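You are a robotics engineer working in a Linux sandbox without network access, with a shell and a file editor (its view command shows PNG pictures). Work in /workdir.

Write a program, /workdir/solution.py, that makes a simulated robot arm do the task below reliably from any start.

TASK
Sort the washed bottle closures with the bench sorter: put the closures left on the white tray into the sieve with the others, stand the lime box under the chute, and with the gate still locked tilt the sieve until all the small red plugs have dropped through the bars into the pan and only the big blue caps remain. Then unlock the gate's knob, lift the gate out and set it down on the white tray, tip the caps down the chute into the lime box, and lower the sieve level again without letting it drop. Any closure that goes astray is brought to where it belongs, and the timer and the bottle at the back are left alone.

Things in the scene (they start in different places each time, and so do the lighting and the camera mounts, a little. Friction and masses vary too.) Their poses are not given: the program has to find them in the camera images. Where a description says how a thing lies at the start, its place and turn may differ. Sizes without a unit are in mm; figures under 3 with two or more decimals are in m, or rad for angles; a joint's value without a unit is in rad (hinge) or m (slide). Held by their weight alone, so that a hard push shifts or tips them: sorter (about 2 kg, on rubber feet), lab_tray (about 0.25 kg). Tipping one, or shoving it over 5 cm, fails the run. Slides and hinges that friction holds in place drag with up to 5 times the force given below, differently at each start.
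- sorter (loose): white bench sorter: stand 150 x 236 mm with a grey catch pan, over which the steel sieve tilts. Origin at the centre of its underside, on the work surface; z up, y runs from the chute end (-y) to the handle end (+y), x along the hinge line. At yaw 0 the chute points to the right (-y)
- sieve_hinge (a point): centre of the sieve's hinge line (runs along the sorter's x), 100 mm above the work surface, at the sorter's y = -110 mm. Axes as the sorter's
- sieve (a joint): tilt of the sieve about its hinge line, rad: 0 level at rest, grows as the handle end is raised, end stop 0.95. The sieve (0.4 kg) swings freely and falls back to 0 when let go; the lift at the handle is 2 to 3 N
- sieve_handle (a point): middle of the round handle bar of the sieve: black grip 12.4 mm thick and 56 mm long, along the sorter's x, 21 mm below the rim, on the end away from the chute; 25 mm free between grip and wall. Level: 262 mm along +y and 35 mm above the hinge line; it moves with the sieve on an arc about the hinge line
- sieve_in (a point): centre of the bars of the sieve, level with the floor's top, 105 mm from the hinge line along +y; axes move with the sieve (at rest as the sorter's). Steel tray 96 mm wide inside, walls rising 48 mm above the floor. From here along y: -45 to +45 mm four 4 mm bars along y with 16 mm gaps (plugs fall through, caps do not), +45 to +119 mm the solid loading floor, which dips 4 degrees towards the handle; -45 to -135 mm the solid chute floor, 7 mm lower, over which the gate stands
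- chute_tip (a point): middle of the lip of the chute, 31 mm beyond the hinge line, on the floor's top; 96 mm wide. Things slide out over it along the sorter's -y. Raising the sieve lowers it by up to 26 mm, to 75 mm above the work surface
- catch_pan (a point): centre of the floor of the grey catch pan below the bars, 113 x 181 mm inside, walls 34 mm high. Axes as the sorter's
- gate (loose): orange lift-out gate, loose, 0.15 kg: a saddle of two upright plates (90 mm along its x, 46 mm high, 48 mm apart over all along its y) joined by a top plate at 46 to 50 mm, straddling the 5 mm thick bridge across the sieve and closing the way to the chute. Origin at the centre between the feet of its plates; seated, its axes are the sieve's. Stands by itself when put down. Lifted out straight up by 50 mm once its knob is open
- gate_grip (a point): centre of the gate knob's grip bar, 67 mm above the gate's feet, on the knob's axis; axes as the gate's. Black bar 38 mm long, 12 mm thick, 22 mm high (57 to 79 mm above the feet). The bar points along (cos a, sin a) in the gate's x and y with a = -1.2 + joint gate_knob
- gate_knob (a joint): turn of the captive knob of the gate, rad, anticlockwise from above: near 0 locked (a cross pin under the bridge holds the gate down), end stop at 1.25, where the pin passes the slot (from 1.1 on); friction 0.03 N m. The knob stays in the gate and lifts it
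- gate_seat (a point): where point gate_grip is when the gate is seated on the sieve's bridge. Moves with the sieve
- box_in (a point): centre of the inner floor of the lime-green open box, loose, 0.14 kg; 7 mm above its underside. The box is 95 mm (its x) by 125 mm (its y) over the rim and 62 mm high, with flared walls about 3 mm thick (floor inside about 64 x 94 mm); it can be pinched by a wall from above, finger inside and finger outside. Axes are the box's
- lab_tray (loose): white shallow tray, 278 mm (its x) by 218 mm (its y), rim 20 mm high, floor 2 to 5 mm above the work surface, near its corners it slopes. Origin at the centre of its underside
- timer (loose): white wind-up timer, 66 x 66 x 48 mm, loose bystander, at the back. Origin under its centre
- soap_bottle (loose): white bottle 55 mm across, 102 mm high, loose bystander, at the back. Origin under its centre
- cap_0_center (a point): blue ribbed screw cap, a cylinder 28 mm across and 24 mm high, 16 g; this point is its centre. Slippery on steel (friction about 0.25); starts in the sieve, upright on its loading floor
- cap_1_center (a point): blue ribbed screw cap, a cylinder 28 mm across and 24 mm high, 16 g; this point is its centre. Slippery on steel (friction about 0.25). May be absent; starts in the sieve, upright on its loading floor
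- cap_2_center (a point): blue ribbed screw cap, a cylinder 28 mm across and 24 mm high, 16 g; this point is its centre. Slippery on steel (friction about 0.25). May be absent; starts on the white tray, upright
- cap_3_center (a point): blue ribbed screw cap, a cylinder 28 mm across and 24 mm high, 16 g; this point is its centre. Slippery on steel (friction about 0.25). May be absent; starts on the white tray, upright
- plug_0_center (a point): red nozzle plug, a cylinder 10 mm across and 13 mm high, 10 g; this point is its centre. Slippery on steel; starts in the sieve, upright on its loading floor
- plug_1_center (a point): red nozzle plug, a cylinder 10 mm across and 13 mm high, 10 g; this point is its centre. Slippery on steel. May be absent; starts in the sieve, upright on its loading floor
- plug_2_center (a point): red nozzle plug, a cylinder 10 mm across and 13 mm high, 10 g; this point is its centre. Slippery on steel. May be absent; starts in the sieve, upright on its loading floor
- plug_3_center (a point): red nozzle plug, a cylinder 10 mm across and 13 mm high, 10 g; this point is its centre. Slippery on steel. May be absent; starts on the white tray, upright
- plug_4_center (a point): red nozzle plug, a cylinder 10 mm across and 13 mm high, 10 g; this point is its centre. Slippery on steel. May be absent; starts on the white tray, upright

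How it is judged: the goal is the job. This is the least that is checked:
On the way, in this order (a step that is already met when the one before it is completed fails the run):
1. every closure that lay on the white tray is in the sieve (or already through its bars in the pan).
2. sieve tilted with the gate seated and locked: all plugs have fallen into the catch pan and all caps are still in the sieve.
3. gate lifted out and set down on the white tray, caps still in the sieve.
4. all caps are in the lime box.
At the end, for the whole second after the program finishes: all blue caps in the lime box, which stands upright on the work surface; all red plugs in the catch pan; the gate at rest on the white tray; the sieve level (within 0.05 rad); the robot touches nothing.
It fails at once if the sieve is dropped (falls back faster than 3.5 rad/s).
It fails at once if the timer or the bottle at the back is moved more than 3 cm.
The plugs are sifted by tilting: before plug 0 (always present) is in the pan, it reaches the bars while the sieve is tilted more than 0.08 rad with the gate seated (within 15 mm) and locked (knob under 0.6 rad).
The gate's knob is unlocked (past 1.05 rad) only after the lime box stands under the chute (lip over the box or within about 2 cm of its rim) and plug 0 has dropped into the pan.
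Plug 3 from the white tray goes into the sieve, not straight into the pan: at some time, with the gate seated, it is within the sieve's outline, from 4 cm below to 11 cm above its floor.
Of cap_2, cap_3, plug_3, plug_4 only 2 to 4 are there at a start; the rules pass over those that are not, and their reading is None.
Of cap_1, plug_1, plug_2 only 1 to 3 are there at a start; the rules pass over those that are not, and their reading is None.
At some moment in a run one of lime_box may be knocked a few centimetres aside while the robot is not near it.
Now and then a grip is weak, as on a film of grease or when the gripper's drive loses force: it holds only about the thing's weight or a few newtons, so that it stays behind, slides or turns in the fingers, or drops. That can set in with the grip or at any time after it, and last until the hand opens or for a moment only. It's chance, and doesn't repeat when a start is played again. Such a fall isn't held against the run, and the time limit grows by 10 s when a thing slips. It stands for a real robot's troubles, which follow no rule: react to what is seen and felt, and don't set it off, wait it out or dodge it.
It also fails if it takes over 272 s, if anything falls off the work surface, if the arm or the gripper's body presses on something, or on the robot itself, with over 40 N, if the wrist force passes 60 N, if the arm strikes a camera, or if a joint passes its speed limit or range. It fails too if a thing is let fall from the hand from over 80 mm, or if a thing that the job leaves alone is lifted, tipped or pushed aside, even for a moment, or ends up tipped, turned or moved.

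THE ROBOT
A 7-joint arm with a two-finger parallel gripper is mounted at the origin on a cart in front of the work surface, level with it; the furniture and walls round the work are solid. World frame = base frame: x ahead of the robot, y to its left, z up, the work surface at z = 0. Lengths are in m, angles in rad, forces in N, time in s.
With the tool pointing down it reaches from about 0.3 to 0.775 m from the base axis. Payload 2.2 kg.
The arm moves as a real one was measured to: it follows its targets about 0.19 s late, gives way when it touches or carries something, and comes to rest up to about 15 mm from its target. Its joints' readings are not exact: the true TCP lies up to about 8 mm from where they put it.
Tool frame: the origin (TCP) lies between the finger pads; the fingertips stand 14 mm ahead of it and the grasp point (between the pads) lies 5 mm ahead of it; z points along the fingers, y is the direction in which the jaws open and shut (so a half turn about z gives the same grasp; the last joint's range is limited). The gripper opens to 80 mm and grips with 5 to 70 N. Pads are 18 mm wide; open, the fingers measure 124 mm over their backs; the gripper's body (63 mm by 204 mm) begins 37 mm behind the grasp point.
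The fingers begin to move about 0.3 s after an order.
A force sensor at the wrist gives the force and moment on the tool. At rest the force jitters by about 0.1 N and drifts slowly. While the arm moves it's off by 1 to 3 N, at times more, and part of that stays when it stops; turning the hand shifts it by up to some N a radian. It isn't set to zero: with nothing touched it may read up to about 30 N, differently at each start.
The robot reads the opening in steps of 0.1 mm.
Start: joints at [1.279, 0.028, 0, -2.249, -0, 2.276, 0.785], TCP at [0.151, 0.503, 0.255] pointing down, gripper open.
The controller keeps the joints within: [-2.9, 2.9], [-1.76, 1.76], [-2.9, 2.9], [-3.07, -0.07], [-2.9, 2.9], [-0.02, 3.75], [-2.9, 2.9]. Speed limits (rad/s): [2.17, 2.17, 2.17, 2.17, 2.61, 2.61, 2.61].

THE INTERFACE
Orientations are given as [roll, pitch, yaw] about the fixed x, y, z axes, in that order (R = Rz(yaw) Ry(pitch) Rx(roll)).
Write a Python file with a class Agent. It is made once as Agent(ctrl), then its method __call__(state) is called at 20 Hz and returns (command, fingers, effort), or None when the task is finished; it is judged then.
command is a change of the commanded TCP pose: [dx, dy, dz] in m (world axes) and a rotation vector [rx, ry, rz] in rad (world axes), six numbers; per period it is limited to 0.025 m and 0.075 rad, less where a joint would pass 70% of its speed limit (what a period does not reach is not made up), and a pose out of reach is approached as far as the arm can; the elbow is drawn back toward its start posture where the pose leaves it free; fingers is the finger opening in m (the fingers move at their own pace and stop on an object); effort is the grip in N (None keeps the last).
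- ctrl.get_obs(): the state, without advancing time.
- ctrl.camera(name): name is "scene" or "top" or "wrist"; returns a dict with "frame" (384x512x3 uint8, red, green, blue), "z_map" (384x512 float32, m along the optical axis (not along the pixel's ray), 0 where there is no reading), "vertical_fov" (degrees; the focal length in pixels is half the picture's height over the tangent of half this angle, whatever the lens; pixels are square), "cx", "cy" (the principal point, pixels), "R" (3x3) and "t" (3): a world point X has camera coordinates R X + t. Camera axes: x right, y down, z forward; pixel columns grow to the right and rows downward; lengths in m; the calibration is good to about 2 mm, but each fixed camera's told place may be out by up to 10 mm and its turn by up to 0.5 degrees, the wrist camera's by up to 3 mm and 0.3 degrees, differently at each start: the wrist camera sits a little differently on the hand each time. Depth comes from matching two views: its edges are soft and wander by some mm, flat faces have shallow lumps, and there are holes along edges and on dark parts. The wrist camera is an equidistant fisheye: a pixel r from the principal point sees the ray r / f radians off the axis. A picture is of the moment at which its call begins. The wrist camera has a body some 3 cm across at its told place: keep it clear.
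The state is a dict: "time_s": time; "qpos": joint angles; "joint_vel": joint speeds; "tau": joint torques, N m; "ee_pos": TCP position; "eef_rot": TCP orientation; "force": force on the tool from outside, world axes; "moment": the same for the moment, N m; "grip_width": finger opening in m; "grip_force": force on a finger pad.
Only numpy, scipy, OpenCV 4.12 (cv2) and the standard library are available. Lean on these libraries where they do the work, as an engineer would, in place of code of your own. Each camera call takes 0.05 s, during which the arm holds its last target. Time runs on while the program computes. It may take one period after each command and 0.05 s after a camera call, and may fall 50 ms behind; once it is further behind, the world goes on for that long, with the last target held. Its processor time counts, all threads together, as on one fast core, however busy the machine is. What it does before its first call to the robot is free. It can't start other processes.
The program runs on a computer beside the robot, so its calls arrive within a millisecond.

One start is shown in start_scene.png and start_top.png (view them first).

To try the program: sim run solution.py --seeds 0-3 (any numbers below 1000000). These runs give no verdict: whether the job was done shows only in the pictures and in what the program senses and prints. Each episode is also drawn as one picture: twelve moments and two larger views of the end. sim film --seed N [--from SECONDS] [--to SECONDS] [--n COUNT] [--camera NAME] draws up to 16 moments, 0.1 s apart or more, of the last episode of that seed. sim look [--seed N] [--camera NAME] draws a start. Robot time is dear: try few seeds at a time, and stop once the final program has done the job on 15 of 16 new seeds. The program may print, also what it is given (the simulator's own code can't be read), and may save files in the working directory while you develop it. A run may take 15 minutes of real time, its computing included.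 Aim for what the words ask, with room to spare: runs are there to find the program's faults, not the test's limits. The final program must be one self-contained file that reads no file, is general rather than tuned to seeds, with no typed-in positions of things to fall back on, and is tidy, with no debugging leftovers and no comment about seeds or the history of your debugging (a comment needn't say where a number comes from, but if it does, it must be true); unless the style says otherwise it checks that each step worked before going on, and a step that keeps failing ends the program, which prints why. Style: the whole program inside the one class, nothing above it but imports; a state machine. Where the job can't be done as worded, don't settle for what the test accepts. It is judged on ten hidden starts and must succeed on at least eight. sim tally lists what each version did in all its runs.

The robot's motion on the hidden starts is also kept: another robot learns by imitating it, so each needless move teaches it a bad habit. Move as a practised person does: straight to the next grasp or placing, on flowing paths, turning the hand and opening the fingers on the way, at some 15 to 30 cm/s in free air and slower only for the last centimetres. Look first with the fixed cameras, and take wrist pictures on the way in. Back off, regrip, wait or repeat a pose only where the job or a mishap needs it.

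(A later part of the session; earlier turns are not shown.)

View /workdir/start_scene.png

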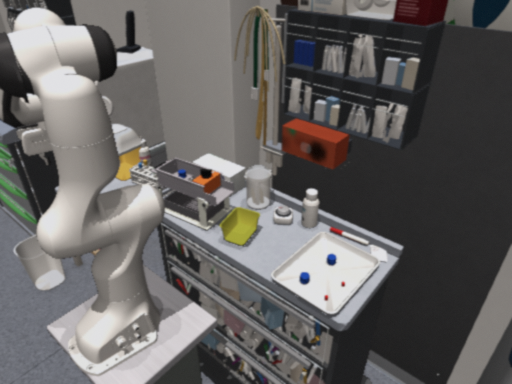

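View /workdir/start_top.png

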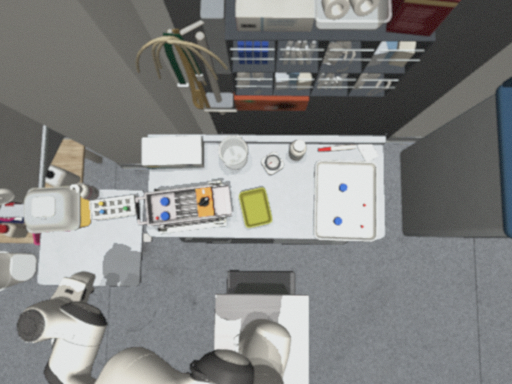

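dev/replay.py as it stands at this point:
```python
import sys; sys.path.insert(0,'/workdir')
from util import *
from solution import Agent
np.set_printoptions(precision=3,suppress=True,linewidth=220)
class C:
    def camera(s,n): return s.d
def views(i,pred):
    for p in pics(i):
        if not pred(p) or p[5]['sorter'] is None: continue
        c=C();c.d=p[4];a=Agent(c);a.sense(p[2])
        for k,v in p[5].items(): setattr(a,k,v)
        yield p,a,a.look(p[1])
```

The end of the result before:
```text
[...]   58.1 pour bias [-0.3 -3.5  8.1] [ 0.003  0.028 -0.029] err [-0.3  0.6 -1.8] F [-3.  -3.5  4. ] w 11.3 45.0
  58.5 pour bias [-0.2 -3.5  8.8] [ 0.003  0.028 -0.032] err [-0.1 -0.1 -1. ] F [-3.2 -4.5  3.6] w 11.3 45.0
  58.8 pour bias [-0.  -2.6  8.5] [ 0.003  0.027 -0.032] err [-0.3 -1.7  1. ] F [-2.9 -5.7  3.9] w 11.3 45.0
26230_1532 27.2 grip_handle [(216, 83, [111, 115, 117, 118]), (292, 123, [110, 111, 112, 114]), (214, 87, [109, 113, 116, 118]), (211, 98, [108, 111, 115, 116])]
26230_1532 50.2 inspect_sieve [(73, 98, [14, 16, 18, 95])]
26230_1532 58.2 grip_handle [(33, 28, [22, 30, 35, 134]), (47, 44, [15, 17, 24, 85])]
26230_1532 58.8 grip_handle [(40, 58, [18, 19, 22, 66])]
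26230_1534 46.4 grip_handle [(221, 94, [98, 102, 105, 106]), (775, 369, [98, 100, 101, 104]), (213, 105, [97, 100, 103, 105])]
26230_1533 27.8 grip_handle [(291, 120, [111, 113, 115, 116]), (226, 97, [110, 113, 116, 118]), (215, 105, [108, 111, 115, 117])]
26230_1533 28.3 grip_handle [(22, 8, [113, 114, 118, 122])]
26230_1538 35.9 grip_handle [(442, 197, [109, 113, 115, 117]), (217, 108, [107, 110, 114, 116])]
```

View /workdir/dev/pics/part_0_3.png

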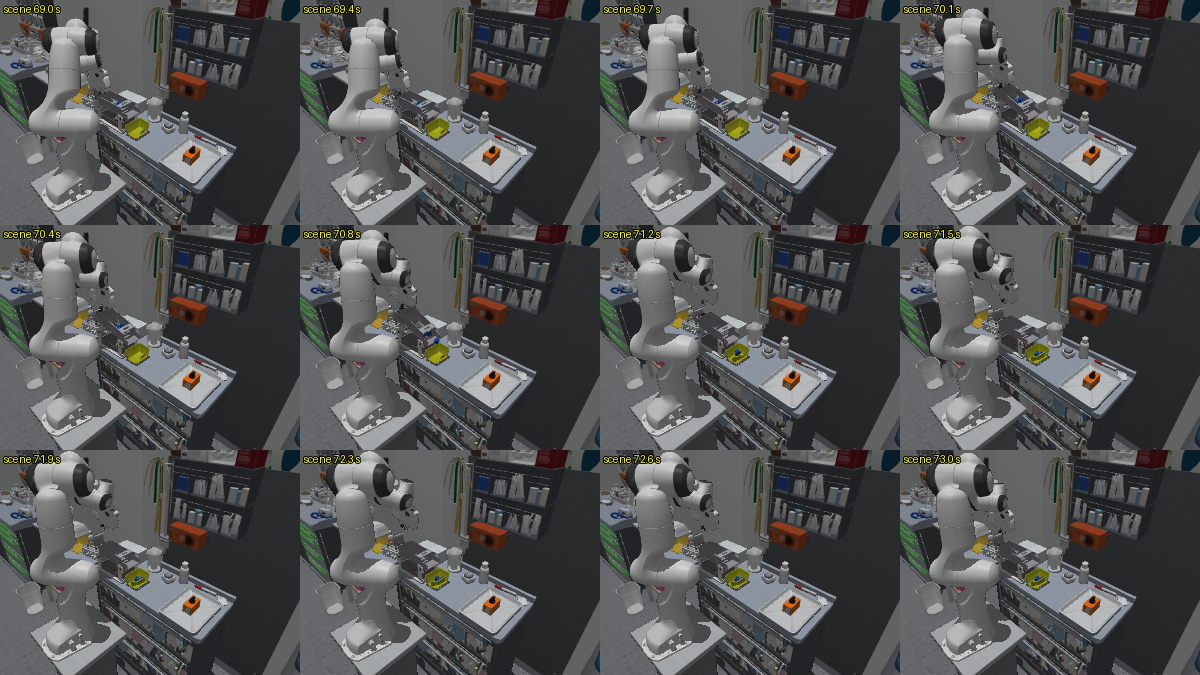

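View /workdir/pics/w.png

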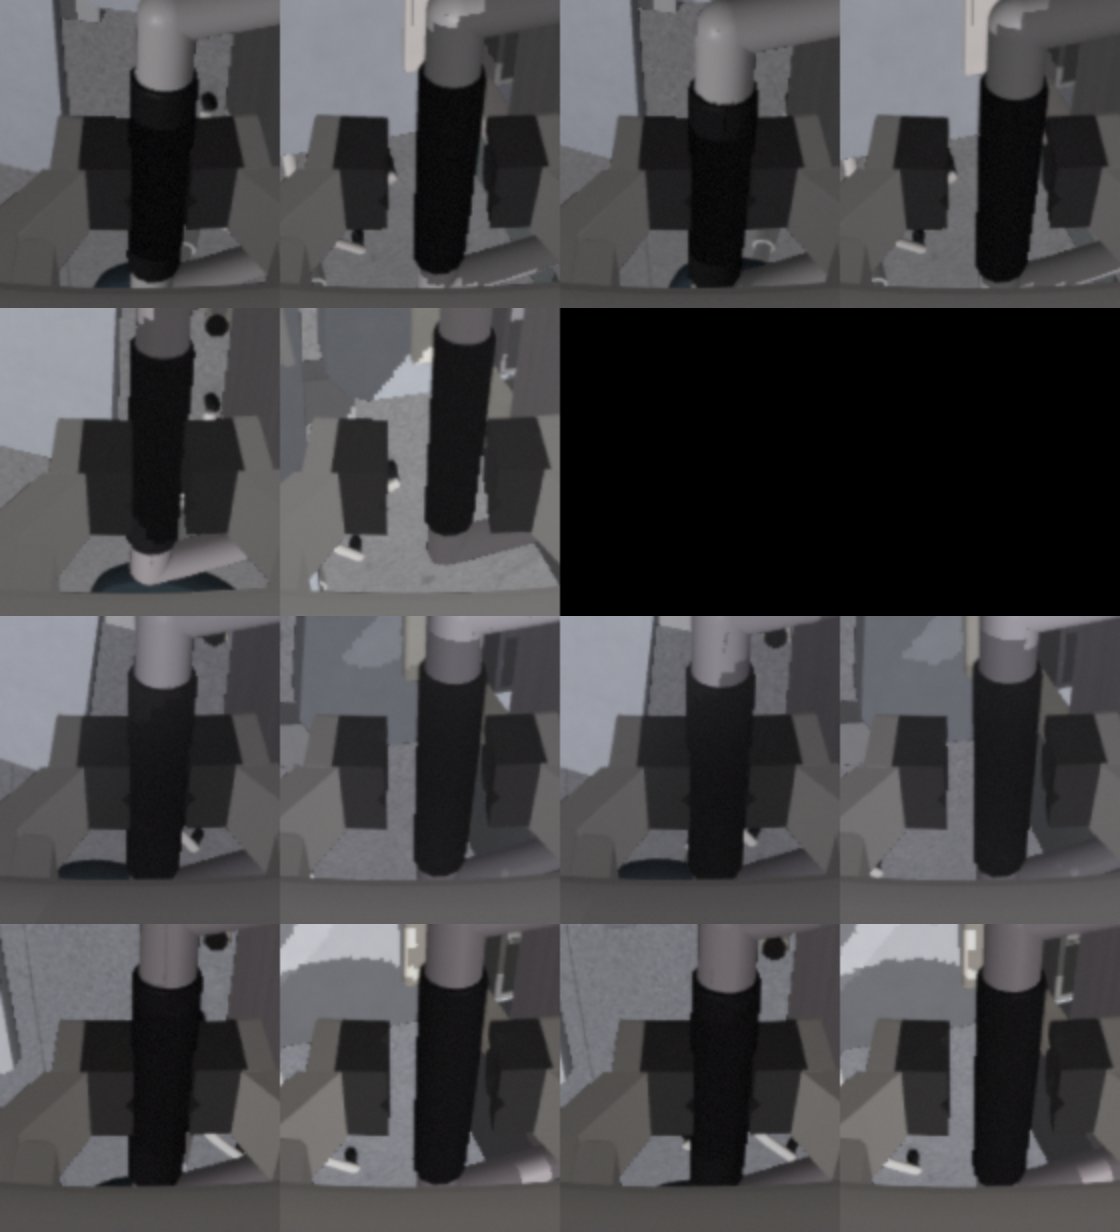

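```bash
cd /workdir/dev; python3 - <<'E'
from replay import *
np.set_printoptions(precision=4)
for i in ['26230_1534','26230_1532','26230_1533','26230_1538']:
  p=None;print(i)
  for l in loadall(f'../data/log_{i}.pkl'):
    k=str(l['sorter'])
    if k!=p: print('  %.1f'%l['st']['time_s'],l['name'],k)
    p=k
ims=[]
for p,a,v in views('26230_1534',lambda p:p[1]=='wrist' and p[3] in('survey','grip_handle')):
    P=a.to_local(a.sorter,a.cloud(v));P=P[abs(P[:,0])<.055];ims.append(scat(P[:,1],P[:,2],P*0,-.04,.29,-.01,.2,2700));print(p[2]['time_s'],a.sorter)
save('g',np.vstack([np.hstack(ims[:2]),np.hstack(ims[2:4])]))
E
```

View /workdir/pics/g.png

```text
26230_1534
  0.0 survey [ 0.4488  0.1257 -0.0022  0.0305]
  2.1 survey [ 0.45    0.1307  0.0131 -0.0017]
  2.2 survey [ 0.4499  0.1308  0.0141 -0.0028]
  8.4 place_closure [ 0.4505  0.1318  0.0136 -0.003 ]
  8.9 place_closure [ 0.4488  0.1326  0.0142 -0.0028]
  17.4 place_closure [ 0.4508  0.1311  0.0135 -0.0027]
  17.9 place_closure [ 0.4491  0.1322  0.014  -0.0028]
  26.7 place_closure [ 0.452   0.1311  0.0132 -0.0027]
  27.2 place_closure [ 0.4509  0.1318  0.0138 -0.    ]
  36.1 place_closure [ 0.4522  0.1315  0.0141 -0.0005]
  36.6 place_closure [ 0.4499  0.1323  0.0146 -0.0043]
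  46.4 grip_handle [ 0.4504  0.1331  0.0153 -0.0044]
  46.9 grip_handle [ 0.4489  0.1331  0.0146 -0.0043]
  54.9 grip_gate [ 0.4512  0.1331  0.0159 -0.0039]
  55.4 grip_gate [ 0.4524  0.1305  0.0156 -0.0031]
  66.4 grip_handle [ 0.4514  0.1336  0.0145 -0.0029]
  66.9 grip_handle [ 0.4496  0.1333  0.0146 -0.0028]
26230_1532
  0.0 survey [ 0.4657  0.0865  0.0016 -0.0459]
  2.3 survey [ 0.4619  0.08    0.0023 -0.044 ]
  2.4 survey [ 0.4603  0.0798  0.0023 -0.0535]
  8.0 place_closure [ 0.4621  0.081   0.0005 -0.0524]
  8.5 place_closure [ 0.4611  0.0821  0.0016 -0.0486]
  17.1 place_closure [ 0.4613  0.0817  0.002  -0.049 ]
  17.6 place_closure [ 0.4595  0.0823  0.0025 -0.0489]
  27.2 grip_handle [ 0.4612  0.0816  0.0029 -0.0492]
  27.8 grip_handle [ 0.46    0.0818  0.0036 -0.0492]
  35.6 grip_gate [ 0.4614  0.0789  0.0034 -0.0485]
  36.2 grip_gate [ 0.4624  0.0785  0.0024 -0.0483]
  46.1 grip_handle [ 0.4624  0.0818  0.0021 -0.0481]
  46.6 grip_handle [ 0.4602  0.0816  0.0035 -0.0489]
  58.2 grip_handle [ 0.4616  0.0817  0.0027 -0.0491]
  58.8 grip_handle [ 0.4601  0.0816  0.0035 -0.0494]
26230_1533
  0.0 survey [0.4877 0.1419 0.0023 0.1429]
  2.1 survey [0.4785 0.1328 0.0029 0.0269]
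  2.2 survey [0.4944 0.1334 0.003  0.1017]
  8.2 place_closure [0.4954 0.1348 0.0016 0.1019]
  8.8 place_closure [0.4945 0.1362 0.0021 0.1039]
  17.6 place_closure [0.4963 0.1346 0.0016 0.1039]
  18.1 place_closure [0.4954 0.1357 0.0021 0.1044]
  27.8 grip_handle [0.4956 0.1359 0.0033 0.1041]
  28.3 grip_handle [0.4943 0.1358 0.0039 0.1039]
  36.2 grip_gate [0.4958 0.1328 0.0033 0.1037]
  36.7 grip_gate [0.4966 0.1332 0.0029 0.1041]
  47.0 grip_handle [0.4958 0.1358 0.0028 0.1038]
  47.5 grip_handle [0.4943 0.1358 0.0037 0.1036]
26230_1538
  0.0 survey [ 0.435   0.03   -0.0002 -0.043 ]
  2.3 survey [ 0.4355  0.0252  0.002  -0.0778]
  2.4 survey [ 0.4347  0.0252  0.0019 -0.0832]
  7.9 place_closure [ 0.4362  0.0274  0.0007 -0.0826]
  8.4 place_closure [ 0.4349  0.0281  0.0016 -0.0811]
  16.5 place_closure [ 0.4372  0.0267  0.0011 -0.0798]
  17.0 place_closure [ 0.4363  0.0262  0.0019 -0.0762]
  25.3 place_closure [ 0.4362  0.0272  0.0018 -0.0779]
  25.8 place_closure [ 0.4342  0.0275  0.0025 -0.0785]
  35.9 grip_handle [ 0.4359  0.0275  0.0027 -0.0786]
  36.4 grip_handle [ 0.4346  0.0272  0.0029 -0.079 ]
  44.3 grip_gate [ 0.4357  0.0242  0.0027 -0.0792]
  44.9 grip_gate [ 0.4368  0.0241  0.002  -0.0797]
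  54.4 grip_handle [ 0.4369  0.0276  0.0017 -0.0791]
  54.9 grip_handle [ 0.4348  0.0272  0.0031 -0.0793]
2.1 [ 0.4488  0.1257 -0.0022  0.0305]
46.4083 [ 0.4499  0.1323  0.0146 -0.0043]
46.9083 [ 0.4504  0.1331  0.0153 -0.0044]
66.4083 [ 0.4524  0.1305  0.0156 -0.0031]
66.9083 [ 0.4514  0.1336  0.0145 -0.0029]
```

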